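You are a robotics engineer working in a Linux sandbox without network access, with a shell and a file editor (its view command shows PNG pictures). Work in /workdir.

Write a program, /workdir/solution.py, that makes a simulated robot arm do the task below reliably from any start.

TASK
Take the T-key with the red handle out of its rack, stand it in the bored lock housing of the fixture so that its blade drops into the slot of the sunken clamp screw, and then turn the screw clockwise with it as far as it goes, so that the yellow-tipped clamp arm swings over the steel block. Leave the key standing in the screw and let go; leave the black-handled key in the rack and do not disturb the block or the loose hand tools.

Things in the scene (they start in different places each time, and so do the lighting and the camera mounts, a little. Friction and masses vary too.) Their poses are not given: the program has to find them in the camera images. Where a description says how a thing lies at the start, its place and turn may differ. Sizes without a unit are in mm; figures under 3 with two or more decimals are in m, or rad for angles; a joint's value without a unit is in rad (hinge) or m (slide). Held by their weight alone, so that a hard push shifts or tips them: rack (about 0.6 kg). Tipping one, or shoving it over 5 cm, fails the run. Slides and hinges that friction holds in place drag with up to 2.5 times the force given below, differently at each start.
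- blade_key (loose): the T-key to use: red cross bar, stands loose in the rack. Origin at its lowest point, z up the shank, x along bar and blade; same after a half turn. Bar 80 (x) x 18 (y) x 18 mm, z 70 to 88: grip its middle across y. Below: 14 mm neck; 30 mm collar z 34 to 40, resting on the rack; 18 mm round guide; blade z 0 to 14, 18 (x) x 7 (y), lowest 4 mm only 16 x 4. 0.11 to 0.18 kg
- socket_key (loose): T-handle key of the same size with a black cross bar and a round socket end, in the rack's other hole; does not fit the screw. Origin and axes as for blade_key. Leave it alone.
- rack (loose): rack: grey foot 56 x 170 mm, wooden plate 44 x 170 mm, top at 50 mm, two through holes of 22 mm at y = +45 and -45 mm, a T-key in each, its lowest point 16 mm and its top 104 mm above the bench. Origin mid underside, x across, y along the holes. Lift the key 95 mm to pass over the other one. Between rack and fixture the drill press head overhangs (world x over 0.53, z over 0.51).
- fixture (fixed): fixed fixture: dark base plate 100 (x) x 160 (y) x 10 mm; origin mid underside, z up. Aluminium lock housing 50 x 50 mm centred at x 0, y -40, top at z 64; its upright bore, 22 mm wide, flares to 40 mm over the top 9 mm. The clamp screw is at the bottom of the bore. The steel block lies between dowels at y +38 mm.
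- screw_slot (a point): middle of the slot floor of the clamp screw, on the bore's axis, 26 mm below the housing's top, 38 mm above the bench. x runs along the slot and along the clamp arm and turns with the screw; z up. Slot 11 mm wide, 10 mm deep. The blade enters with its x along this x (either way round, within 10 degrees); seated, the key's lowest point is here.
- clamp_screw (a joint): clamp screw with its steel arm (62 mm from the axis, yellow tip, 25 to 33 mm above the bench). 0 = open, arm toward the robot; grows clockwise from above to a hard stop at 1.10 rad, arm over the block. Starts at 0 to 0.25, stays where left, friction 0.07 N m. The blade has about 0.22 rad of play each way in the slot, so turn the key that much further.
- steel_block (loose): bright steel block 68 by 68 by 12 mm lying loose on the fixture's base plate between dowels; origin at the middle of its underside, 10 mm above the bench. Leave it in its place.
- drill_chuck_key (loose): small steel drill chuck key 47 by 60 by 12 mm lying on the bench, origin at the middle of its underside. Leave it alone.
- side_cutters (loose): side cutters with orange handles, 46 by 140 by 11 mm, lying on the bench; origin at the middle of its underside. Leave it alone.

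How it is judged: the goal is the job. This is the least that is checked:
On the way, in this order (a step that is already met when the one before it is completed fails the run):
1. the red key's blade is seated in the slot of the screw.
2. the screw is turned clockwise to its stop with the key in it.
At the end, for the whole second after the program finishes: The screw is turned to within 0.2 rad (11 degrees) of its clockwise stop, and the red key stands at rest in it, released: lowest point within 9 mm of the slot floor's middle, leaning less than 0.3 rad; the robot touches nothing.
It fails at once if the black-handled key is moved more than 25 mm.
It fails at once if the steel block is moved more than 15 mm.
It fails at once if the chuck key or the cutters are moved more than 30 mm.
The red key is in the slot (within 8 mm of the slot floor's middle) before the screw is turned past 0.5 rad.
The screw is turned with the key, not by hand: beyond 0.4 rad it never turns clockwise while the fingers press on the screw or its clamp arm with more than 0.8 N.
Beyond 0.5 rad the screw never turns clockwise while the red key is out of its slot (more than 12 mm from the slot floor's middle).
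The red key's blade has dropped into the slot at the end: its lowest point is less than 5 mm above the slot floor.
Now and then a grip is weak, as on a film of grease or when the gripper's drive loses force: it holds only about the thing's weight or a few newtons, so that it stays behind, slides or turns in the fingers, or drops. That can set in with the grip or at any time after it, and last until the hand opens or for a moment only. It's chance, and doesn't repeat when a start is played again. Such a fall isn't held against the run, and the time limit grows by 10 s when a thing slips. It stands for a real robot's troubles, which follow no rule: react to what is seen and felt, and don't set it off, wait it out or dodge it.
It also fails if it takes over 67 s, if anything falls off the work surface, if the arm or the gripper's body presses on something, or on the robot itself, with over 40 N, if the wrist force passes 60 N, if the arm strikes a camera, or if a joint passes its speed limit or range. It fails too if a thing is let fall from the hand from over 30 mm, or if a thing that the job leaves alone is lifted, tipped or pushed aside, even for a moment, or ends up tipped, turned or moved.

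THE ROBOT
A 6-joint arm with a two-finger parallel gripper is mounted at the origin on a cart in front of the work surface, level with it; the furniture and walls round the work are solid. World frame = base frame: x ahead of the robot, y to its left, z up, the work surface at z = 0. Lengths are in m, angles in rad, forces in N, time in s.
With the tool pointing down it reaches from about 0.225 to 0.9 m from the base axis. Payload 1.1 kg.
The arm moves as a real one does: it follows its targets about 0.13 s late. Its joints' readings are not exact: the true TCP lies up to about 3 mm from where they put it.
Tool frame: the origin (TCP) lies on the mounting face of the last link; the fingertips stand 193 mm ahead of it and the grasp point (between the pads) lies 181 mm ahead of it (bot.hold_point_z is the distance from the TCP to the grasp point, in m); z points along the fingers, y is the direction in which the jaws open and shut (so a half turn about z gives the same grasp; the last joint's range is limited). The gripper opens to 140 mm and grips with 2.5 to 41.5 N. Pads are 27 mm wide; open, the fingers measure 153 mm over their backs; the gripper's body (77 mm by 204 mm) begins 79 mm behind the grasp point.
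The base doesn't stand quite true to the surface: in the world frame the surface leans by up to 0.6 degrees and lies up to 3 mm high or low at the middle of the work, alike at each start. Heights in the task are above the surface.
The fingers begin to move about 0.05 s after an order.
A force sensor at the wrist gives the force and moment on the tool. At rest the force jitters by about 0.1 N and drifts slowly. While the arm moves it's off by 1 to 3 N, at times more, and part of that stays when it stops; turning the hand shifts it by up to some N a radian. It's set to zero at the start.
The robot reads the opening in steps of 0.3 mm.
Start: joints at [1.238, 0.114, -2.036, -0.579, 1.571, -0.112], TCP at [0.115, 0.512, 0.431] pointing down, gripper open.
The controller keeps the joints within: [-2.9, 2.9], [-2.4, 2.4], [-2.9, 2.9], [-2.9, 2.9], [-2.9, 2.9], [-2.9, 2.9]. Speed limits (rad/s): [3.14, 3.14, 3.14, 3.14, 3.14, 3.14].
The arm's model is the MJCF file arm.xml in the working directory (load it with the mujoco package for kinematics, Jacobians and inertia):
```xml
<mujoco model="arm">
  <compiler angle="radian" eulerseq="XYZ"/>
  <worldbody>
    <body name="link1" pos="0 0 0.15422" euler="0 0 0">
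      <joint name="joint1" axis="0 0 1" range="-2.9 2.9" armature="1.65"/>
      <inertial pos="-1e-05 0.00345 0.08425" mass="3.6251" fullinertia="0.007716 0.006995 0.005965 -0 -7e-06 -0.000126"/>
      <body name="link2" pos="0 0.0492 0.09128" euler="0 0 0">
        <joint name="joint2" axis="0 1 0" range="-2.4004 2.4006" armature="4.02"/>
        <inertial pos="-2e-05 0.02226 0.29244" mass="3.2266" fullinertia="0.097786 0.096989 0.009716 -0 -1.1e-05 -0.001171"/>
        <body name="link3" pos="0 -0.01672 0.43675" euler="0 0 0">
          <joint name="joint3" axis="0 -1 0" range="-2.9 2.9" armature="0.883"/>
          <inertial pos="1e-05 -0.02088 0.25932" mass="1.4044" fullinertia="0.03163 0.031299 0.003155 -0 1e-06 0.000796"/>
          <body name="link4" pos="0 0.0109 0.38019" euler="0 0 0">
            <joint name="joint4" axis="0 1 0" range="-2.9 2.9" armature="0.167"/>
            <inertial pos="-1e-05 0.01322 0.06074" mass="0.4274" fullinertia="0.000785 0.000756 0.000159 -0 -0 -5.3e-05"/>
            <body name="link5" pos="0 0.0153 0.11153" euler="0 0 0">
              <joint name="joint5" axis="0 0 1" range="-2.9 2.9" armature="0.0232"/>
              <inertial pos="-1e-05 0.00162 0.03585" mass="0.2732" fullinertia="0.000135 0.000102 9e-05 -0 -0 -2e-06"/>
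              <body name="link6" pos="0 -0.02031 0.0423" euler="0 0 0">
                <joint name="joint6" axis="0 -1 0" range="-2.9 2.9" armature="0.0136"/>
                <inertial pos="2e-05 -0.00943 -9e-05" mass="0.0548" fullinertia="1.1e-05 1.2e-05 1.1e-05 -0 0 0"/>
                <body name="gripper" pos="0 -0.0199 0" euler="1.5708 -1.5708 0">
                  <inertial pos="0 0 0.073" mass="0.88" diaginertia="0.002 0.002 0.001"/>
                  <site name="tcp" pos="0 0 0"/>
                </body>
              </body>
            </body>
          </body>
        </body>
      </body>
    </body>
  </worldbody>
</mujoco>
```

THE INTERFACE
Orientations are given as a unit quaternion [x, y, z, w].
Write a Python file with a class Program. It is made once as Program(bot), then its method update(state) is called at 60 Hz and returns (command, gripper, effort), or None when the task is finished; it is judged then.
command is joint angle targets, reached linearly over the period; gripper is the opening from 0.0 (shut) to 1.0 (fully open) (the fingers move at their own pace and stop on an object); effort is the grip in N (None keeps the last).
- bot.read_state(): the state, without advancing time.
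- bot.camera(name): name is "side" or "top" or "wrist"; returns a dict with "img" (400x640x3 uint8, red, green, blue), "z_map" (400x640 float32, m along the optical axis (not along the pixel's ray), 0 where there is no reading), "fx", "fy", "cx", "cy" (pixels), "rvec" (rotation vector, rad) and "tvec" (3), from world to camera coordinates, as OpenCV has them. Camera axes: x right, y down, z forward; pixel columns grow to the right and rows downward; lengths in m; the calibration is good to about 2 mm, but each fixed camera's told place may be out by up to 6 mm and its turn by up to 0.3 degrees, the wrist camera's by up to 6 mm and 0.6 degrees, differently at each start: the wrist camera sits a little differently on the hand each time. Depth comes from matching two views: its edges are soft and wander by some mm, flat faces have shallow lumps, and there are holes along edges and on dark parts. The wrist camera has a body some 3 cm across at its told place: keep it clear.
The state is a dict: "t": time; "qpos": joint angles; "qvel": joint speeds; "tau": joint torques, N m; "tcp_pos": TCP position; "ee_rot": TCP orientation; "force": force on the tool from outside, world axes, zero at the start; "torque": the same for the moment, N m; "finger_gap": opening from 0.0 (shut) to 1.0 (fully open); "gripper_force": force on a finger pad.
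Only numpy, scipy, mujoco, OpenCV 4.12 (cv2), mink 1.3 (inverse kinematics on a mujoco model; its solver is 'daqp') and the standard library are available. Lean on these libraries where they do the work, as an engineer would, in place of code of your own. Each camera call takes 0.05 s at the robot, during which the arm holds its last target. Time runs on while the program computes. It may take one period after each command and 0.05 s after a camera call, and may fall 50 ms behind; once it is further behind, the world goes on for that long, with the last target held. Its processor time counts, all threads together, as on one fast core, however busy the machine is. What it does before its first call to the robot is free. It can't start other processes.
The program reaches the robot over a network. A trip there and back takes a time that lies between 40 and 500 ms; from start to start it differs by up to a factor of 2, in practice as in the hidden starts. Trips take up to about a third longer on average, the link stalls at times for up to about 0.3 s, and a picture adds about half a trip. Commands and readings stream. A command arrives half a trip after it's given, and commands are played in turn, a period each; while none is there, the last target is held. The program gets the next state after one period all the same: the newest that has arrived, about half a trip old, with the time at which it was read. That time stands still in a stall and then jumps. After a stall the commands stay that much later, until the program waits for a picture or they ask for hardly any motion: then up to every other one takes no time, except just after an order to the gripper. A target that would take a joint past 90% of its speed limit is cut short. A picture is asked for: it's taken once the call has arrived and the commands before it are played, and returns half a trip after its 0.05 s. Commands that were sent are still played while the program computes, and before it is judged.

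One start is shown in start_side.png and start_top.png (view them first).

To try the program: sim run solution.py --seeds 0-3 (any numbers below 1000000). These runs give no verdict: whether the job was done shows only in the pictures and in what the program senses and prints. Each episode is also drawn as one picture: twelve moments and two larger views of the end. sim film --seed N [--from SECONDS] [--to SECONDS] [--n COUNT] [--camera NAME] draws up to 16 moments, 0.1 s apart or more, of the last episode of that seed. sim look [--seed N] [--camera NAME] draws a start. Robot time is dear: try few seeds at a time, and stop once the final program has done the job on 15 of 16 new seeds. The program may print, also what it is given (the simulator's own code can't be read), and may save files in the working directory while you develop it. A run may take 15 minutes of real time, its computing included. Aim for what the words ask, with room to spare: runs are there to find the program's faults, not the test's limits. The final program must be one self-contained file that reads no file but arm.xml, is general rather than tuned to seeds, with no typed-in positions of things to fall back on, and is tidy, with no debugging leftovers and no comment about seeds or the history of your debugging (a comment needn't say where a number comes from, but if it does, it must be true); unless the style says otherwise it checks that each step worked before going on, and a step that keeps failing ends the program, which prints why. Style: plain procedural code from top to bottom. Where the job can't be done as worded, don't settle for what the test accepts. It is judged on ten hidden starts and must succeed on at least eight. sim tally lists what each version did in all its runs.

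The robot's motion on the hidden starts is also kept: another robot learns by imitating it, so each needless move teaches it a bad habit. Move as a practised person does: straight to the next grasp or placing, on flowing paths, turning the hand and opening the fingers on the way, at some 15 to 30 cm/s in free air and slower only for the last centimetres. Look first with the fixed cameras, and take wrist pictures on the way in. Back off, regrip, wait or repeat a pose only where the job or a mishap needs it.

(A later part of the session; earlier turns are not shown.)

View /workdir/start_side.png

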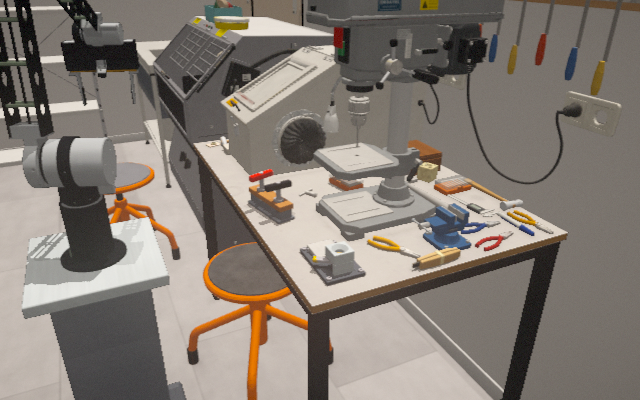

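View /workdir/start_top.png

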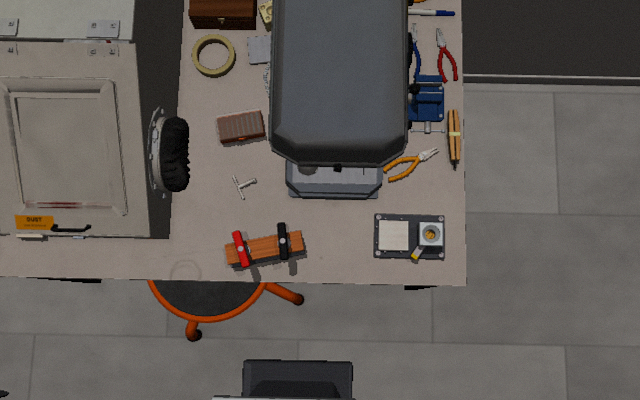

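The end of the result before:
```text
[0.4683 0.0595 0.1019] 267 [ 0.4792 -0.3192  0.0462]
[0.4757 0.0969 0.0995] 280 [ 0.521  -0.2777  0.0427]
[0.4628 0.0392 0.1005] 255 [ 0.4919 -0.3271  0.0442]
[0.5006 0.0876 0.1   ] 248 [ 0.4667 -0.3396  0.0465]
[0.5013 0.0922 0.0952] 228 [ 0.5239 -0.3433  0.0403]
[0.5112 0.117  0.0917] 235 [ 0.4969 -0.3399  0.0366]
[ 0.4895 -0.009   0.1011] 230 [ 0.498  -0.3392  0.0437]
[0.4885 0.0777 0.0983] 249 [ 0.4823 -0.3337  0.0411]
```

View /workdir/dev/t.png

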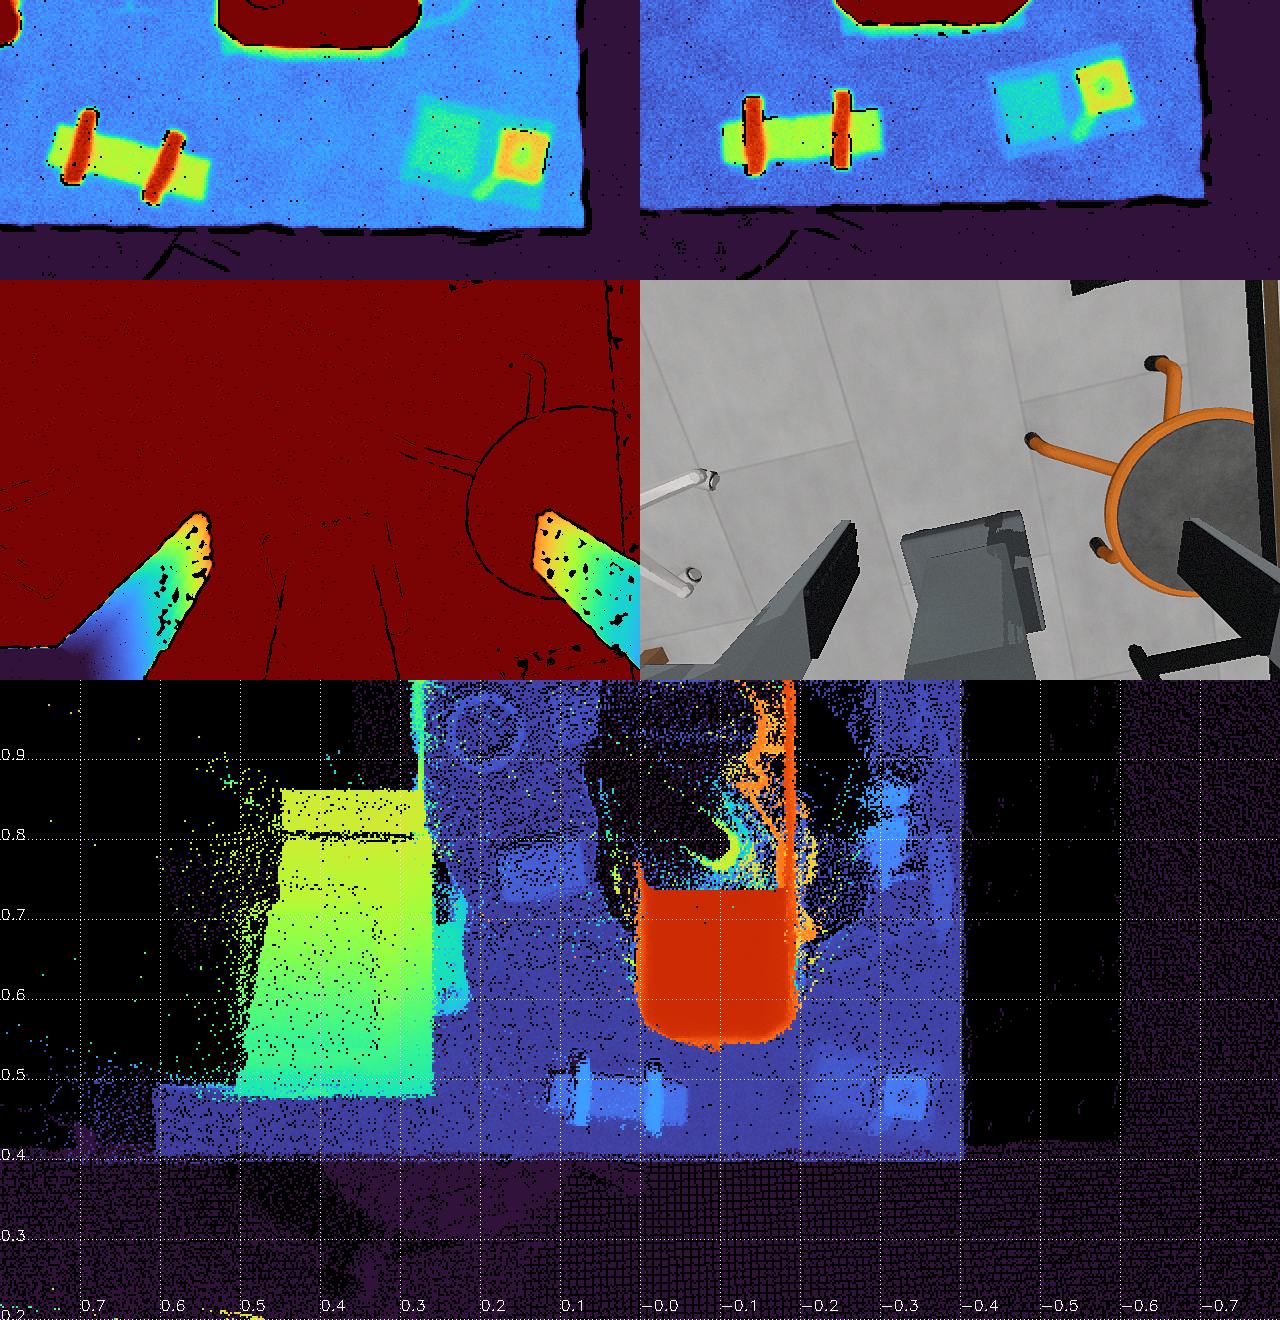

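```bash
cd /workdir; cat > dev/c.py <<'E'
import pickle,numpy as np,cv2
from scipy.spatial.transform import Rotation as Ro
np.set_printoptions(precision=4,suppress=True,linewidth=200)
def cloud(k):
    R=cv2.Rodrigues(np.array(k['rvec']))[0];v,u=np.mgrid[:400,:640];z=k['z_map']
    P=np.stack([(u-k['cx'])/k['fx']*z,(v-k['cy'])/k['fy']*z,z],-1)
    P=(P-k['tvec'])@R;P[z==0]=np.nan;return P
def col(h,a,b):
    c=cv2.applyColorMap((np.clip((np.nan_to_num(h)-a)/(b-a),0,1)*255).astype('u1'),cv2.COLORMAP_TURBO);c[np.isnan(h)]=0;return c
L=lambda n:pickle.load(open(f'/workdir/data/{n}.pkl','rb'))
E
cat > dev/v3.py <<'E'
from c import *
T=[]
for i in [0,4]:
    im=L(f's{i}')['wrist']['img']
    im=(255*(im/255.)**.5).astype('u1')
    T.append(cv2.resize(np.hstack([im[220:,120:240],im[220:,510:]]),None,fx=4,fy=4,interpolation=0))
cv2.imwrite('dev/t.png',np.hstack(T)[...,::-1])
d=L('s0');p=np.vstack([cloud(d[c]).reshape(-1,3) for c in['top','side']])
for z in np.arange(.02,.7,.04):
    print('%.2f'%z,[ '%.2f'%(np.sort(q)[3]) if len(q:=p[(p[:,2]>z)&(p[:,2]<z+.04)&(p[:,1]>y)&(p[:,1]<y+.05)&(p[:,0]>.38)&(p[:,0]<.9),0])>4 else '    ' for y in np.arange(.35,-.45,-.05)])
for i in range(8):
    d=L(f's{i}');P=cloud(d['wrist']);Rt=Ro.from_quat(d['st']['ee_rot']).as_matrix();Q=(P-d['st']['tcp_pos'])@Rt
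    g=d['wrist']['img'].max(2);m=cv2.erode(((g<25)).astype('u1'),np.ones((7,7)))>0
    m&=Q[...,2]<.21
    print([np.median(Q[m&(Q[...,1]*s>.05)&(Q[...,1]*s<.09)&(Q[...,2]>.12)],0) for s in(1,-1)],np.median(g[m]))
E
python dev/v3.py
```

View /workdir/dev/t.png

```text
0.02 ['0.49', '0.49', '0.49', '0.47', '0.45', '0.45', '0.43', '0.43', '0.59', '0.59', '0.59', '0.49', '0.46', '0.44', '0.43', '0.46']
0.06 ['0.49', '0.49', '0.49', '0.50', '0.45', '0.44', '0.43', '0.44', '0.60', '0.60', '0.60', '0.60', '0.66', '0.46', '0.45', '0.48']
0.10 ['0.48', '0.49', '0.49', '0.58', '0.45', '0.45', '0.43', '0.44', '0.59', '0.59', '0.74', '0.74', '    ', '0.80', '0.81', '    ']
0.14 ['0.48', '0.49', '0.49', '0.58', '0.83', '    ', '    ', '0.61', '0.58', '0.58', '0.58', '0.57', '0.72', '0.81', '    ', '    ']
0.18 ['0.48', '0.48', '0.48', '0.49', '    ', '0.78', '0.68', '0.71', '0.58', '0.57', '0.57', '0.57', '0.62', '    ', '    ', '    ']
0.22 ['0.49', '0.51', '0.50', '0.53', '0.79', '    ', '    ', '0.65', '0.60', '0.60', '0.62', '0.62', '    ', '    ', '    ', '    ']
0.26 ['0.58', '0.55', '0.57', '0.63', '0.76', '0.72', '0.69', '0.69', '0.60', '0.60', '0.65', '    ', '    ', '    ', '    ', '    ']
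0.30 ['0.65', '0.63', '0.64', '0.68', '0.75', '0.73', '0.69', '0.65', '0.61', '0.61', '0.60', '    ', '0.81', '    ', '    ', '    ']
0.34 ['0.72', '0.70', '0.72', '0.75', '0.76', '    ', '0.70', '0.66', '0.65', '0.65', '0.64', '    ', '0.80', '    ', '    ', '    ']
0.38 ['0.84', '0.81', '0.81', '    ', '    ', '    ', '    ', '0.67', '0.65', '0.63', '0.62', '0.64', '0.65', '    ', '    ', '    ']
0.42 ['    ', '    ', '    ', '    ', '    ', '    ', '    ', '0.64', '0.63', '0.61', '0.57', '0.62', '0.65', '    ', '    ', '    ']
0.46 ['    ', '    ', '    ', '    ', '    ', '    ', '    ', '0.63', '0.58', '0.60', '0.60', '0.62', '0.67', '    ', '    ', '    ']
0.50 ['    ', '    ', '    ', '    ', '    ', '    ', '    ', '0.60', '0.56', '0.55', '0.55', '0.55', '0.58', '    ', '    ', '    ']
0.54 ['    ', '    ', '    ', '    ', '    ', '    ', '    ', '0.60', '0.56', '0.55', '0.55', '0.55', '0.59', '    ', '    ', '    ']
0.58 ['    ', '    ', '    ', '    ', '    ', '    ', '    ', '    ', '0.56', '0.56', '0.56', '0.56', '    ', '    ', '    ', '    ']
0.62 ['    ', '    ', '    ', '    ', '    ', '    ', '    ', '    ', '0.59', '0.58', '0.57', '0.59', '    ', '    ', '    ', '    ']
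0.66 ['    ', '    ', '    ', '    ', '    ', '    ', '    ', '    ', '    ', '    ', '    ', '    ', '    ', '    ', '    ', '    ']
[array([nan, nan, nan]), array([nan, nan, nan])] nan
[array([nan, nan, nan]), array([nan, nan, nan])] nan
[array([0.0062, 0.0702, 0.1424]), array([-0.0037, -0.0694,  0.1442])] 18.5
[array([nan, nan, nan]), array([nan, nan, nan])] nan
[array([nan, nan, nan]), array([nan, nan, nan])] nan
[array([0.0071, 0.0711, 0.1641]), array([nan, nan, nan])] 17.0
[array([0.0112, 0.0714, 0.1497]), array([nan, nan, nan])] 11.0
[array([0.0069, 0.0681, 0.1368]), array([ 0.0001, -0.0718,  0.1651])] 11.0
numpy/_core/fromnumeric.py:3860: RuntimeWarning: Mean of empty slice.
  return _methods._mean(a, axis=axis, dtype=dtype,
numpy/_core/_methods.py:136: RuntimeWarning: invalid value encountered in divide
  ret = um.true_divide(
numpy/_core/_methods.py:144: RuntimeWarning: invalid value encountered in scalar divide
  ret = ret.dtype.type(ret / rcount)
```

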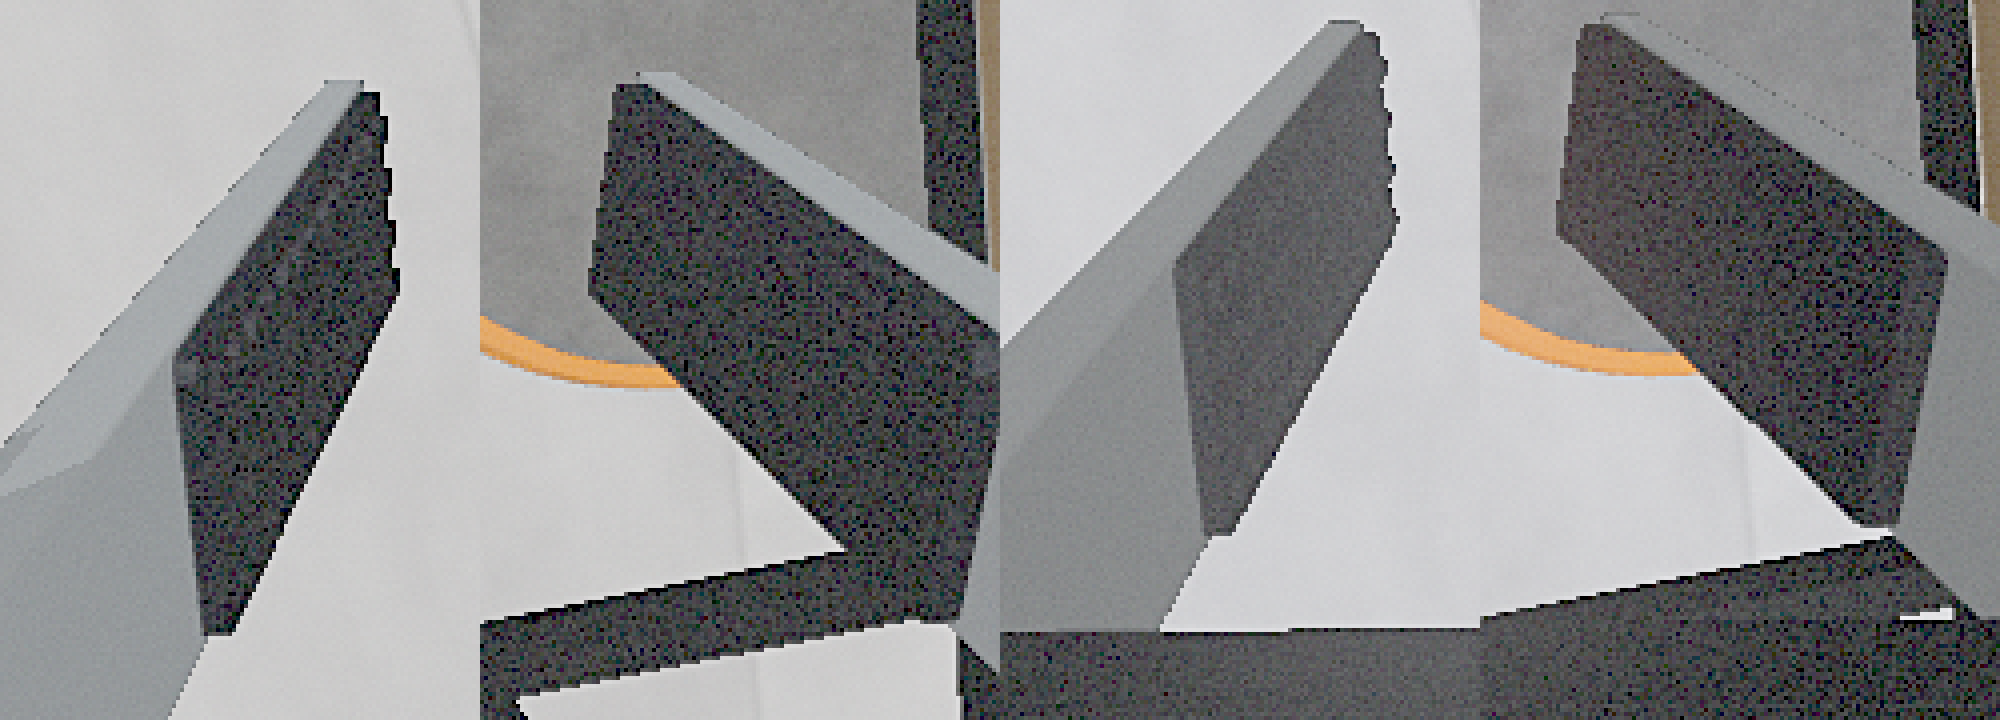

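```bash
cd /workdir; cat > dev/cal.py <<'E'
from c import *
from scipy.optimize import least_squares
from scipy.ndimage import map_coordinates
import itertools
def outline(g,gap=.14):
    w,th,z0,z1=g;S=[]
    for s in(1,-1):
        a,b=s*gap/2,s*(gap/2+th)
        E=[((w,a,z1),(-w,a,z1)),((-w,a,z1),(-w,a,z0)),((-w,b,z0),(w,b,z0)),((w,b,z0),(w,b,z1))]
        S+=[e[::s] for e in E]
    S=np.array(S);f=np.linspace(.1,.9,20)[None,:,None]
    return (S[:,:1]*(1-f)+S[:,1:]*f).reshape(-1,3),np.repeat(S[:,1]-S[:,0],20,0)
class V:
    def __init__(s,i):
        d=L(f's{i}');k=s.k=d['wrist'];R=cv2.Rodrigues(np.array(k['rvec']))[0];Rt=Ro.from_quat(d['st']['ee_rot']).as_matrix()
        s.R=Rt.T@R.T;s.p=Rt.T@(-R.T@k['tvec']-d['st']['tcp_pos'])
        s.g=cv2.GaussianBlur(k['img'].astype('f4').mean(2),(0,0),.8);s.l=np.log(s.g+10)
    def pr(s,x,P):
        c=(P-s.p-x[:3])@(Ro.from_rotvec(x[3:]).as_matrix()@s.R);k=s.k
        return c[:,:2]/c[:,2:]*k['fx']+[k['cx'],k['cy']]
    def nm(s,x,P,D):
        u=s.pr(x,P);t=s.pr(x,P+.01*D)-u;t/=np.linalg.norm(t,axis=1)[:,None];return u,np.c_[-t[:,1],t[:,0]]
    def edges(s,x,g,r):
        u,n=s.nm(x,*outline(g));o=np.arange(-r,r+.01,.25);q=u[:,None]+o[None,:,None]*n[:,None]
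        f=lambda q:map_coordinates(s.g,[q[...,1],q[...,0]],order=1,mode='nearest')
        gr=f(q+n[:,None])-f(q-n[:,None]);w=np.clip(gr-.6*gr.max(1)[:,None],0,None)+1e-9
        return u+n*((w*o).sum(1)/w.sum(1))[:,None],n,(gr.max(1)>8)&(u[:,0]<636)&(u[:,1]<396)
Vs=[V(i) for i in range(8)]
g=np.array([.0135,.003,.137,.193]);X=[]
for v in Vs:
    P,D=outline(g);best=[]
    for t in itertools.product(np.arange(-.008,.0081,.001),np.arange(-.008,.0081,.001),np.arange(-.006,.0061,.002)):
        x=np.r_[t,0,0,0];u,n=v.nm(x,P,D);f=lambda q:map_coordinates(v.l,q.T[::-1],order=1,mode='nearest')
        best.append((np.clip(f(u+3*n)-f(u-3*n),-.5,.5).mean(),t))
    X.append(np.r_[max(best)[1],0,0,0]);print(max(best))
X=np.array(X);sg=np.r_[[.004]*3,[.006]*3]
for r in[8,5,3,3]:
    E=[v.edges(x,g,r) for v,x in zip(Vs,X)]
    def res(p):
        P,_=outline(p[:4]);return np.concatenate([np.r_[((v.pr(x,P)-e)*n).sum(1)*ok,x/sg] for v,x,(e,n,ok) in zip(Vs,p[4:].reshape(-1,6),E)])
    s=least_squares(res,np.r_[g,X.ravel()],loss='soft_l1',f_scale=.5,x_scale=.001);g=s.x[:4];X=s.x[4:].reshape(-1,6);print(g*1e3,np.median(abs(s.fun)))
print(np.c_[X[:,:3]*1e3,np.degrees(X[:,3:])])
print(s.fun.reshape(8,-1)[:,:160].reshape(8,8,20).mean(2))
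for v,x in zip(Vs,X):
    k=v.k;vv,u=np.mgrid[:400,:640];z=k['z_map'];P=np.stack([(u-k['cx'])/k['fx']*z,(vv-k['cy'])/k['fy']*z,z],-1)[20:170,100:420].reshape(-1,3);P=P[P[:,2]>0]
    o=[]
    for R in(v.R,Ro.from_rotvec(x[3:]).as_matrix()@v.R):
        Q=P@R.T;o.append(np.linalg.lstsq(np.c_[Q[:,:2],np.ones(len(Q))],Q[:,2])[0]*[57.3,57.3,1])
    print('floor tilt',*o)
E
python dev/cal.py
```

```text
(np.float32(0.45571336), (np.float64(0.002999999999999999), np.float64(-0.002), np.float64(0.002)))
(np.float32(0.4737441), (np.float64(0.002), np.float64(0.004), np.float64(0.0)))
(np.float32(0.477379), (np.float64(0.004), np.float64(-0.001), np.float64(-0.002)))
(np.float32(0.43643874), (np.float64(-0.001), np.float64(0.0), np.float64(0.002)))
(np.float32(0.44217807), (np.float64(-0.002), np.float64(0.0), np.float64(-0.006)))
(np.float32(0.42217082), (np.float64(-0.004), np.float64(-0.002), np.float64(-0.004)))
(np.float32(0.4257462), (np.float64(0.0), np.float64(-0.002), np.float64(0.004)))
(np.float32(0.43506566), (np.float64(0.0), np.float64(0.0010000000000000009), np.float64(0.0)))
[ 12.7312   1.9456 134.9786 191.028 ] 0.19082672954994162
[ 12.9555   1.2018 134.2012 191.4033] 0.11940710144780126
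[ 12.9627   1.1713 134.156  191.4153] 0.11902075665240221
[ 12.9623   1.1722 134.1567 191.4132] 0.12056762698343187
[[ 1.5989 -2.2008  0.9972 -0.3708  0.0856  0.2122]
 [ 0.7035  3.9608  0.2759 -0.1647  0.0969  0.1587]
 [ 2.6829 -0.1363 -1.4444  0.3222  0.0282 -0.2203]
 [-2.0408 -0.2718  1.7158 -0.1811  0.1589  0.0829]
 [-2.76    0.495  -5.2126 -0.0493  0.0814  0.3694]
 [-5.4835 -1.1698 -3.0321  0.1138 -0.0303 -0.2046]
 [-1.4171 -1.699   3.6882 -0.1316  0.1037  0.1674]
 [-1.8972  2.5153  0.4962  0.1075  0.3115  0.3612]]
[[ 0.0401 -0.1096  0.0237 -0.0787 -0.0615 -0.0743 -0.0252 -0.0474]
 [-0.0197 -0.1702 -0.0043 -0.1619  0.0927  0.1313  0.0004  0.166 ]
 [ 0.0254 -0.3154  0.0085 -0.1671 -0.2145 -0.2429 -0.0216 -0.204 ]
 [ 0.0708  0.0843  0.0354  0.0505  0.0597  0.1379 -0.0093  0.1101]
 [-0.0754 -0.0058 -0.0175 -0.0179 -0.3022  0.0325 -0.0607  0.0438]
 [ 0.0402  0.0677  0.0215  0.0507 -0.0791  0.1486 -0.014   0.0979]
 [-0.0046  0.0699  0.      0.0417 -0.0722  0.047  -0.0124  0.033 ]
 [ 0.0505 -0.0105  0.033  -0.0365 -0.1806  0.1672 -0.0407  0.1717]]
floor tilt [1.1091 0.1185 1.1628] [ 1.0242 -0.2478  1.1628]
floor tilt [ 1.1412 -0.2414  1.1661] [ 1.0457 -0.4029  1.166 ]
floor tilt [ 0.9354 -0.6022  1.1684] [ 0.9057 -0.2838  1.1684]
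floor tilt [ 1.2472 -0.1344  1.1648] [ 1.0898 -0.3135  1.1648]
floor tilt [ 1.2387 -0.3254  1.1678] [ 1.1601 -0.367   1.1678]
floor tilt [ 1.1265 -0.5039  1.1648] [ 1.1549 -0.3943  1.1648]
floor tilt [ 1.1558 -0.2094  1.1567] [ 1.0536 -0.3376  1.1566]
floor tilt [ 1.3337 -0.4862  1.1644] [ 1.0268 -0.3714  1.1642]
```

```bash
cd /workdir; cat > dev/survey.py <<'E'
import numpy as np, cv2, mujoco, mink, pickle, time
from scipy.spatial.transform import Rotation
def cloud(k):
    R=cv2.Rodrigues(np.array(k['rvec']))[0];v,u=np.mgrid[:400,:640];z=k['z_map']
    P=np.stack([(u-k['cx'])/k['fx']*z,(v-k['cy'])/k['fy']*z,z],-1)
    P=(P-k['tvec'])@R;P[z==0]=np.nan;return P
def down(y): return Rotation.from_euler('xz',[np.pi,y])
class Program:
    def __init__(s,bot):
        s.bot=bot;s.cfg=mink.Configuration(mujoco.MjModel.from_xml_path('arm.xml'));s.task=mink.FrameTask('tcp','site',1.,1.)
        s.g=s.run();s.log=[];s.pics={};s.gap=1.
    def update(s,st):
        s.st=st;c=next(s.g,None);s.log.append((st,s.p.copy(),c));return c
    def ik(s,p,y):
        R=down(y);s.task.set_target(mink.SE3.from_rotation_and_translation(mink.SO3.from_matrix(R.as_matrix()),p-R.apply([0,0,.1813])))
        for _ in range(2): s.cfg.integrate_inplace(mink.solve_ik(s.cfg,[s.task],1.,'daqp',1e-8),1.)
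        return s.cfg.q.copy()
    def mv(s,p,y,T):
        p0,y0=s.p,s.y;n=int(T*60)
        for i in range(1,n+1):
            u=i/n;u=u**3*(10-15*u+6*u*u);s.p=p0+(p-p0)*u;s.y=y0+(y-y0)*u
            yield s.ik(s.p,s.y),s.gap,40.
    def pic(s,n,c='wrist',w=.25):
        if w: yield from s.mv(s.p,s.y,w)
        k=s.bot.camera(c);s.pics[n]=k;k['st']=s.bot.read_state();return k
    def red(s,k):
        P=cloud(k);hsv=cv2.cvtColor(k['img'],cv2.COLOR_RGB2HSV)
        m=((hsv[...,0]<5)|(hsv[...,0]>172))&(hsv[...,1]>150)&(P[...,2]>.08)&(P[...,2]<.12)
        q=P[m][:,:2];v=np.linalg.svd(q-q.mean(0),full_matrices=False)[2][0];return q.mean(0),np.arctan(v[1]/v[0]),P,hsv
    def run(s):
        st=s.st;s.cfg.update(st['qpos']);s.p=st['tcp_pos']-[0,0,.1813];s.y=1.35;s.pics['st']=st
        k=yield from s.pic('top','top',0);yield from s.pic('wrist',w=0)
        c,y,P,hsv=s.red(k)
        m=(hsv[...,1]<60)&(P[...,2]>.048)&(P[...,2]<.075)&(P[...,0]<.58)&(P[...,1]<-.22);b=P[m].mean(0)[:2]
        yield from s.mv(np.r_[c,.16],y,2.5);s.gap=.4
        yield from s.pic('key0',w=0);yield from s.pic('key',w=.8)
        yield from s.mv(np.r_[b+[0,.04],.18],-.6,2);yield from s.pic('f0')
        for i,yy in enumerate([.6,-1.,-2.54]):
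            yield from s.mv(np.r_[b,.16],yy,1.4);yield from s.pic(f'f{i+1}')
        yield from s.mv(np.r_[b,.10],-.6,1.6);yield from s.pic('f4')
        s.pics['log']=s.log
        pickle.dump(s.pics,open('data/v_%d.pkl'%(abs(k['tvec'][0])*1e7%1e6),'wb'))
E
sim run dev/survey.py --seeds 0-1;sim run dev/survey.py --seeds 5;  mv data/v_725813.pkl data/v0.pkl; mv data/v_775787.pkl data/v1.pkl; mv data/v_752813.pkl data/v5.pkl
cat > dev/v4.py <<'E'
from c import *
cv2.imwrite('dev/t.png',np.hstack([np.vstack([L(f'v{i}')[n]['img'] for n in['key','f0','f3','f4']]) for i in(0,1,5)])[...,::-1])
E
python dev/v4.py
```

View /workdir/dev/t.png

```text
seed 0: ran (15.1 s)
  peaks (forces smoothed over 0.04 s; joint_speed as a share of its limit): {'wrist_N': 0.5, 'joint_speed': 0.71}
seed 1: ran (15.01 s)
  peaks (forces smoothed over 0.04 s; joint_speed as a share of its limit): {'wrist_N': 0.94, 'joint_speed': 0.71}
seed 0 drawn, picture: /workdir/pics/film_10_0.png
seed 1 drawn, picture: /workdir/pics/film_10_1.png
2 run
seed 5: ran (15.12 s)
  peaks (forces smoothed over 0.04 s; joint_speed as a share of its limit): {'wrist_N': 1.47, 'joint_speed': 0.71}
seed 5 drawn, picture: /workdir/pics/film_11_5.png
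1 run
```

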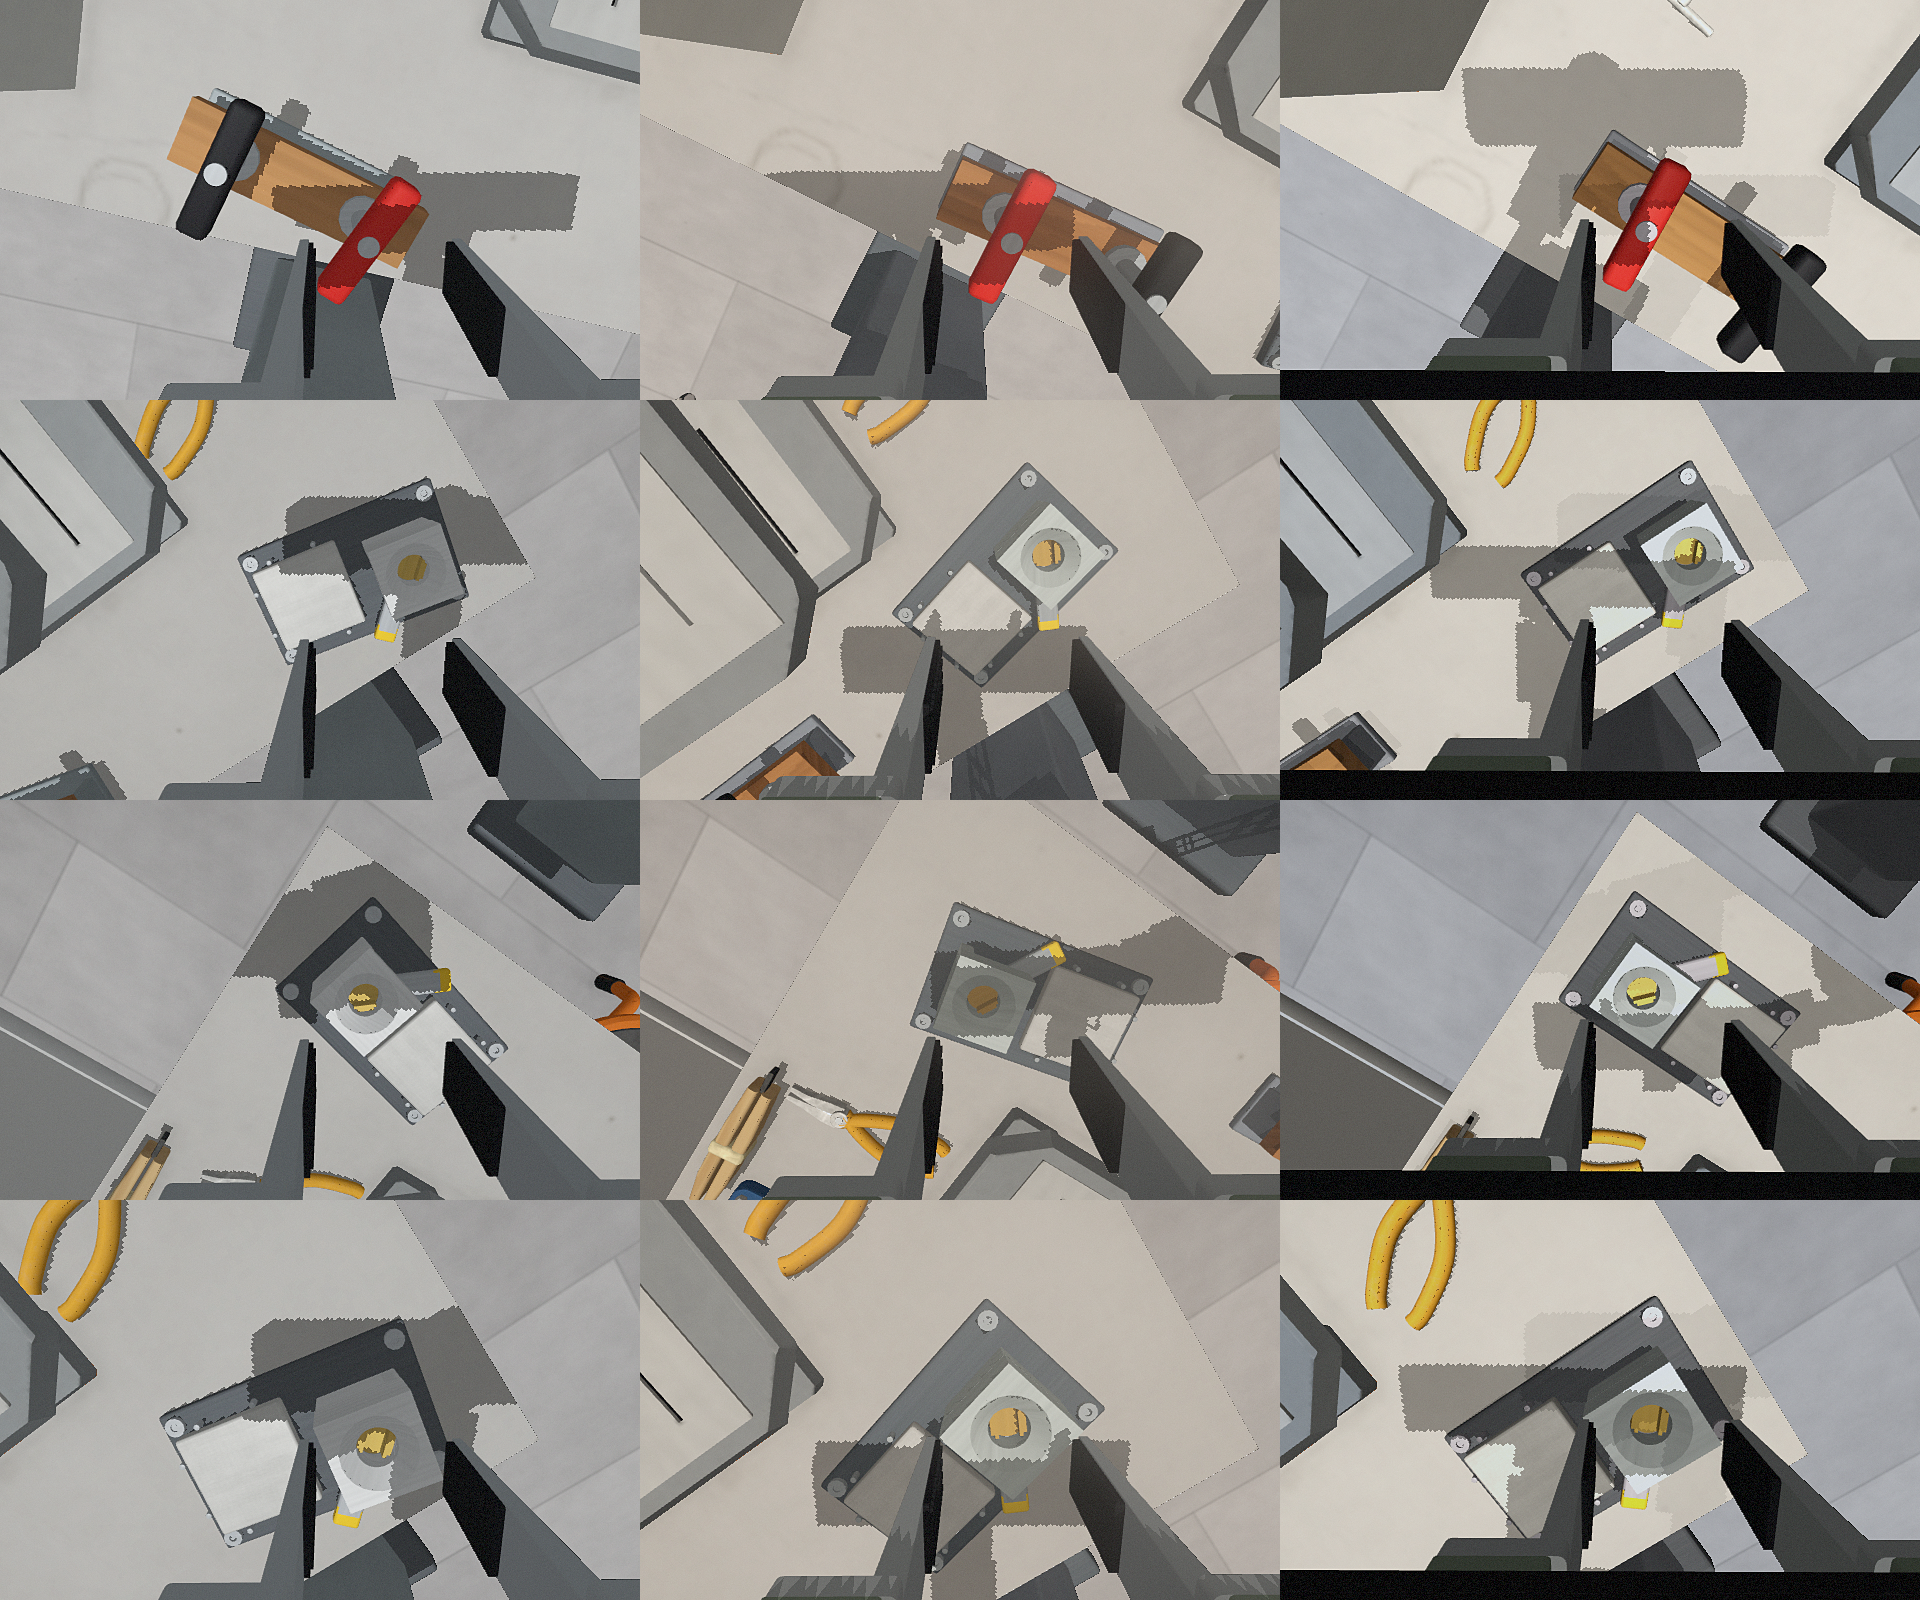

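```bash
cd /workdir; cat > dev/v5.py <<'E'
from c import *
X={0:[1.5989,-2.2008,0.9972,-0.3708,0.0856,0.2122],1:[0.7035,3.9608,0.2759,-0.1647,0.0969,0.1587],5:[-5.4835,-1.1698,-3.0321,0.1138,-0.0303,-0.2046]}
ims=[]
for i in X:
    d=L(f'v{i}');k=d['wrist'];x=np.array(X[i]);R=cv2.Rodrigues(np.array(k['rvec']))[0];Rt=Ro.from_quat(d['st']['ee_rot']).as_matrix()
    Rm=Rt.T@R.T;pm=Rt.T@(-R.T@k['tvec']-d['st']['tcp_pos'])
    for n in['key0','key','f0','f1','f2','f3','f4']:
        k=dict(d[n]);R=cv2.Rodrigues(np.array(k['rvec']))[0].T;p=-R@k['tvec'];Rt=R@Rm.T;pt=p-Rt@pm
        R=Rt@Ro.from_rotvec(np.radians(x[3:])).as_matrix()@Rm;p=pt+Rt@(pm+x[:3]/1e3)
        k['rvec']=cv2.Rodrigues(R.T)[0].ravel();k['tvec']=-R.T@p;P=cloud(k);hsv=cv2.cvtColor(k['img'],cv2.COLOR_RGB2HSV)
        def hit(u,z):
            r=R@[(u[0]-k['cx'])/k['fx'],(u[1]-k['cy'])/k['fy'],1];return p+r*(z-p[2])/r[2]
        q=P[(abs(P[...,2])<.007)];
        for _ in range(3):
            A=np.c_[q[:,:2]-pt[:2],np.ones(len(q))];pl=np.linalg.lstsq(A,q[:,2])[0];q=q[abs(A@pl-q[:,2])<.002]
        if n in('key','f0'):ims.append(col(P[...,2],-.01,.11))
        if n[0]=='k':
            m=((hsv[...,0]<6)|(hsv[...,0]>170))&(hsv[...,1]>120)
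            cs,h=cv2.findContours(m.astype('u1'),cv2.RETR_CCOMP,1);c=max([c for c,hh in zip(cs,h[0]) if hh[3]>=0],key=cv2.contourArea);u=c[:,0].mean(0)
            z=np.nanmedian(P[int(u[1])-7:int(u[1])+8,int(u[0])-7:int(u[0])+8,2]);print(n,hit(u,z),'bench',pl*[57,57,1],'tcp',pt,k['st']['tcp_pos'],'capr',np.mean([np.linalg.norm(hit(a,z)-hit(u,z)) for a in c[:,0]]));continue
        m=(hsv[...,0]>12)&(hsv[...,0]<38)&(hsv[...,1]>90)&(np.linalg.norm(P[...,:2]-pt[:2],axis=2)<.08)
        m=cv2.morphologyEx(m.astype('u1'),cv2.MORPH_CLOSE,np.ones((3,3)))
        cs=sorted(cv2.findContours(m,0,1)[0],key=cv2.contourArea)[::-1][:2];U=[]
        for c in cs:M=cv2.moments(cv2.convexHull(c));U.append([M['m10']/M['m00'],M['m01']/M['m00']])
        b=hit(U[0],.0515);r=np.linalg.norm(P[...,:2]-b[:2],axis=2);top=np.median(P[(r>.021)&(r<.024)&(abs(P[...,2]-.064)<.01),2])
        b=hit(U[0],top-.0125);t=hit(U[1],top-.032)-b
        print(n,b,'top %.4f'%top,'tip %.4f %.3f'%(np.hypot(*t[:2]),np.arctan2(-t[1],-t[0])),'bench',pl*[57,57,1])
cv2.imwrite('dev/t.png',np.vstack([np.hstack(ims[::2]),np.hstack(ims[1::2])]))
for st,p,c in d['log'][:330:10]:print('%.2f'%st['t'],p,(st['tcp_pos']-[0,0,.1813]-p)*1e3,st['force'],st['torque'],'%.3f'%st['finger_gap'])
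E
python dev/v5.py
```

View /workdir/dev/t.png

```text
key0 [0.459  0.057  0.1049] bench [-0.216  -0.3364 -0.0011] tcp [0.4671 0.0606 0.3416] [0.4677 0.06   0.3415] capr 0.006478137309928202
key [0.459  0.0572 0.1049] bench [-0.222  -0.3357 -0.0011] tcp [0.4683 0.0595 0.3413] [0.4683 0.0595 0.3413] capr 0.006472351234061499
f0 [ 0.4787 -0.321   0.0532] top 0.0657 tip 0.0572 -0.861 bench [-0.1385 -0.2251  0.0011]
f1 [ 0.4785 -0.3209  0.0534] top 0.0659 tip 0.0553 -0.850 bench [-0.2718 -0.2508  0.0014]
f2 [ 0.479  -0.3211  0.0534] top 0.0659 tip 0.0568 -0.844 bench [-0.1002 -0.238   0.0014]
f3 [ 0.4789 -0.321   0.0534] top 0.0659 tip 0.0561 -0.845 bench [-0.0797 -0.393   0.0014]
f4 [ 0.4789 -0.3214  0.0536] top 0.0661 tip 0.0568 -0.849 bench [-0.1377 -0.2193  0.0015]
key0 [0.4717 0.0863 0.1041] bench [-0.1926 -0.5011 -0.0021] tcp [0.4742 0.0982 0.3416] [0.475  0.0974 0.3415] capr 0.006488022530692511
key [0.4717 0.0864 0.1042] bench [-0.1968 -0.5007 -0.0021] tcp [0.4757 0.0969 0.3413] [0.4757 0.0969 0.3413] capr 0.006476203925403091
f0 [ 0.524  -0.2839  0.0524] top 0.0649 tip 0.0567 -0.476 bench [-0.2328 -0.3333 -0.    ]
f1 [ 0.5241 -0.284   0.0525] top 0.0650 tip 0.0563 -0.529 bench [-0.2011 -0.3907  0.0003]
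f2 [ 0.524  -0.2837  0.0525] top 0.0650 tip 0.0567 -0.474 bench [-0.2305 -0.3063  0.0003]
f3 [ 0.5239 -0.2831  0.0525] top 0.0650 tip 0.0552 -0.474 bench [-0.1432 -0.282   0.0003]
f4 [ 0.5244 -0.2838  0.0528] top 0.0653 tip 0.0572 -0.473 bench [-0.2413 -0.3286  0.0006]
key0 [0.5025 0.113  0.1047] bench [-0.2081 -0.401  -0.0011] tcp [0.5096 0.1183 0.3416] [0.5105 0.1175 0.3415] capr 0.006433021989345374
key [0.5025 0.1131 0.1046] bench [-0.1991 -0.3977 -0.0011] tcp [0.5112 0.117  0.3413] [0.5112 0.117  0.3413] capr 0.0064576787568507285
f0 [ 0.4959 -0.3345  0.0536] top 0.0661 tip 0.0563 -0.712 bench [-0.1435 -0.2616  0.0015]
f1 [ 0.4955 -0.3345  0.0536] top 0.0661 tip 0.0558 -0.710 bench [-0.2257 -0.2675  0.0017]
f2 [ 0.4959 -0.3346  0.0537] top 0.0662 tip 0.0569 -0.709 bench [-0.1218 -0.2713  0.0017]
f3 [ 0.4955 -0.3343  0.0537] top 0.0662 tip 0.0556 -0.706 bench [-0.1161 -0.364   0.0017]
f4 [ 0.4961 -0.3348  0.0538] top 0.0663 tip 0.0563 -0.713 bench [-0.1455 -0.254   0.0018]
0.00 [0.115  0.5122 0.2498] [-0.0012  0.0012  0.0003] [0. 0. 0.] [-0.0128 -0.0045 -0.0011] 1.000
0.44 [0.1164 0.5108 0.2495] [-1.389   1.3918  0.3296] [0.0756 0.2096 0.1571] [-0.0105  0.0017 -0.0019] 1.000
0.61 [0.1237 0.5035 0.2478] [-8.0997  8.2885  2.4566] [-0.3112  0.2534  0.2394] [0.0084 0.0007 0.015 ] 1.000
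0.78 [0.14   0.4873 0.2441] [-18.6529  18.6713   4.5738] [-0.2789  0.1693 -0.5557] [0.0015 0.0194 0.0044] 1.000
0.94 [0.1663 0.461  0.2382] [-30.6767  30.687    7.0802] [-0.3345  0.7724  0.0536] [0.0101 0.0088 0.0102] 1.000
1.11 [0.2021 0.4253 0.2301] [-42.424   42.5715   9.8497] [-1.5002 -0.1852  1.3718] [-0.0005  0.0449  0.0163] 1.000
1.27 [0.2453 0.3822 0.2203] [-53.7363  53.9741  12.591 ] [-0.4008  0.7432 -0.078 ] [ 0.0361  0.0143 -0.0085] 1.000
1.44 [0.2933 0.3343 0.2094] [-61.0584  61.4136  14.3863] [ 0.9972 -0.4962  0.0008] [ 0.0349 -0.0032 -0.0086] 1.000
1.61 [0.3426 0.2851 0.1982] [-63.8868  64.2392  15.2129] [ 1.2918  1.522  -1.4529] [-0.0215 -0.0459  0.0132] 1.000
1.77 [0.3899 0.2379 0.1875] [-62.3855  62.4449  15.6499] [ 0.0685 -1.0841  0.6847] [ 0.0029 -0.0394 -0.0114] 1.000
1.94 [0.4319 0.1961 0.178 ] [-56.977   56.085   13.3209] [ 1.0448  0.0866 -0.3124] [-0.0159 -0.0617 -0.0059] 1.000
2.11 [0.4659 0.1622 0.1703] [-48.1516  46.9715  10.9285] [ 3.6536 -1.5299 -0.2135] [-0.1266 -0.2046 -0.0161] 1.000
2.27 [0.4902 0.1379 0.1648] [-42.9134  41.2096   9.776 ] [ 0.7656 -0.28   -0.2402] [-0.0177 -0.0956  0.005 ] 1.000
2.44 [0.5046 0.1236 0.1615] [-28.3207  26.6846   6.3217] [ 1.2382 -1.5073  0.1663] [-0.0147 -0.1279 -0.0227] 1.000
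2.61 [0.5104 0.1178 0.1602] [-14.0807  12.6153   3.015 ] [ 1.9102 -0.3758  0.3617] [-0.0603 -0.1392  0.0027] 1.000
2.77 [0.5112 0.117  0.16  ] [-4.0787  3.4673  0.8781] [ 2.0664 -0.8126 -0.0879] [-0.0338 -0.1281 -0.0209] 1.000
3.12 [0.5112 0.117  0.16  ] [-0.2995  0.3388  0.2159] [ 1.5043 -0.1172 -0.0079] [-0.0197 -0.0945 -0.0204] 0.967
3.29 [0.5112 0.117  0.16  ] [-0.1527  0.2205  0.1237] [ 1.4715 -0.1594  0.1468] [-0.0147 -0.0844 -0.0108] 0.728
3.46 [0.5112 0.117  0.16  ] [-0.0634  0.0903  0.0389] [ 1.2876 -0.2573 -0.1833] [-0.0137 -0.0987 -0.0223] 0.470
3.62 [0.5112 0.117  0.16  ] [-0.0168  0.0209  0.0062] [ 1.2434 -0.2674 -0.1623] [-0.0176 -0.0991 -0.0145] 0.403
3.98 [0.5112 0.117  0.16  ] [ 0.0015  0.0585 -0.0011] [ 1.4381 -0.252  -0.2023] [-0.0272 -0.1037 -0.0144] 0.401
4.14 [0.511  0.1126 0.1602] [ 0.1726  4.3838 -0.2109] [ 1.2594 -0.2086 -0.3982] [-0.028  -0.0919 -0.0007] 0.401
4.31 [0.5104 0.0957 0.161 ] [ 1.3386 18.371  -0.9624] [1.0467 0.1051 0.404 ] [ 0.0013 -0.1122 -0.0222] 0.401
4.47 [0.5091 0.0628 0.1626] [ 1.9054 37.6296 -1.9967] [ 1.2618  1.6849 -0.2565] [ 0.0205 -0.0964 -0.0154] 0.401
4.64 [0.5073 0.0148 0.165 ] [ 2.4748 56.6731 -2.74  ] [ 2.8224  1.2862 -0.6656] [ 0.0022 -0.0902 -0.021 ] 0.401
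4.80 [ 0.5051 -0.0442  0.1678] [ 3.3225 74.0881 -3.1496] [ 0.6418 -0.2298 -1.5904] [-0.0546 -0.1125 -0.0308] 0.401
4.97 [ 0.5027 -0.1081  0.1709] [ 3.4494 81.8986 -3.6633] [ 0.2446  0.8354 -1.4804] [-0.024  -0.1391 -0.032 ] 0.401
5.14 [ 0.5004 -0.1699  0.1739] [ 2.8041 81.5411 -3.5426] [ 3.8096 -0.1145  1.1645] [-0.0468 -0.1464 -0.0538] 0.401
5.30 [ 0.4984 -0.223   0.1765] [ 2.4673 74.9309 -2.8886] [ 3.1287 -2.5406 -1.317 ] [-0.1054 -0.1469 -0.0777] 0.401
5.47 [ 0.4969 -0.2622  0.1784] [ 1.4993 55.0438 -2.0417] [ 2.9967 -1.5193 -1.3163] [-0.1477 -0.1371 -0.0788] 0.401
5.64 [ 0.496  -0.2853  0.1795] [ 0.4641 34.3151 -1.1698] [ 1.5339 -1.836  -0.3255] [-0.1468 -0.1453 -0.0909] 0.401
5.81 [ 0.4957 -0.294   0.18  ] [-0.2205 14.7889 -0.4573] [ 2.1613 -2.7261  1.2   ] [-0.1856 -0.1486 -0.0881] 0.401
5.97 [ 0.4957 -0.2947  0.18  ] [-0.1993  3.3669 -0.0964] [ 1.8539 -2.2449  0.2987] [-0.126  -0.1627 -0.0946] 0.401
```

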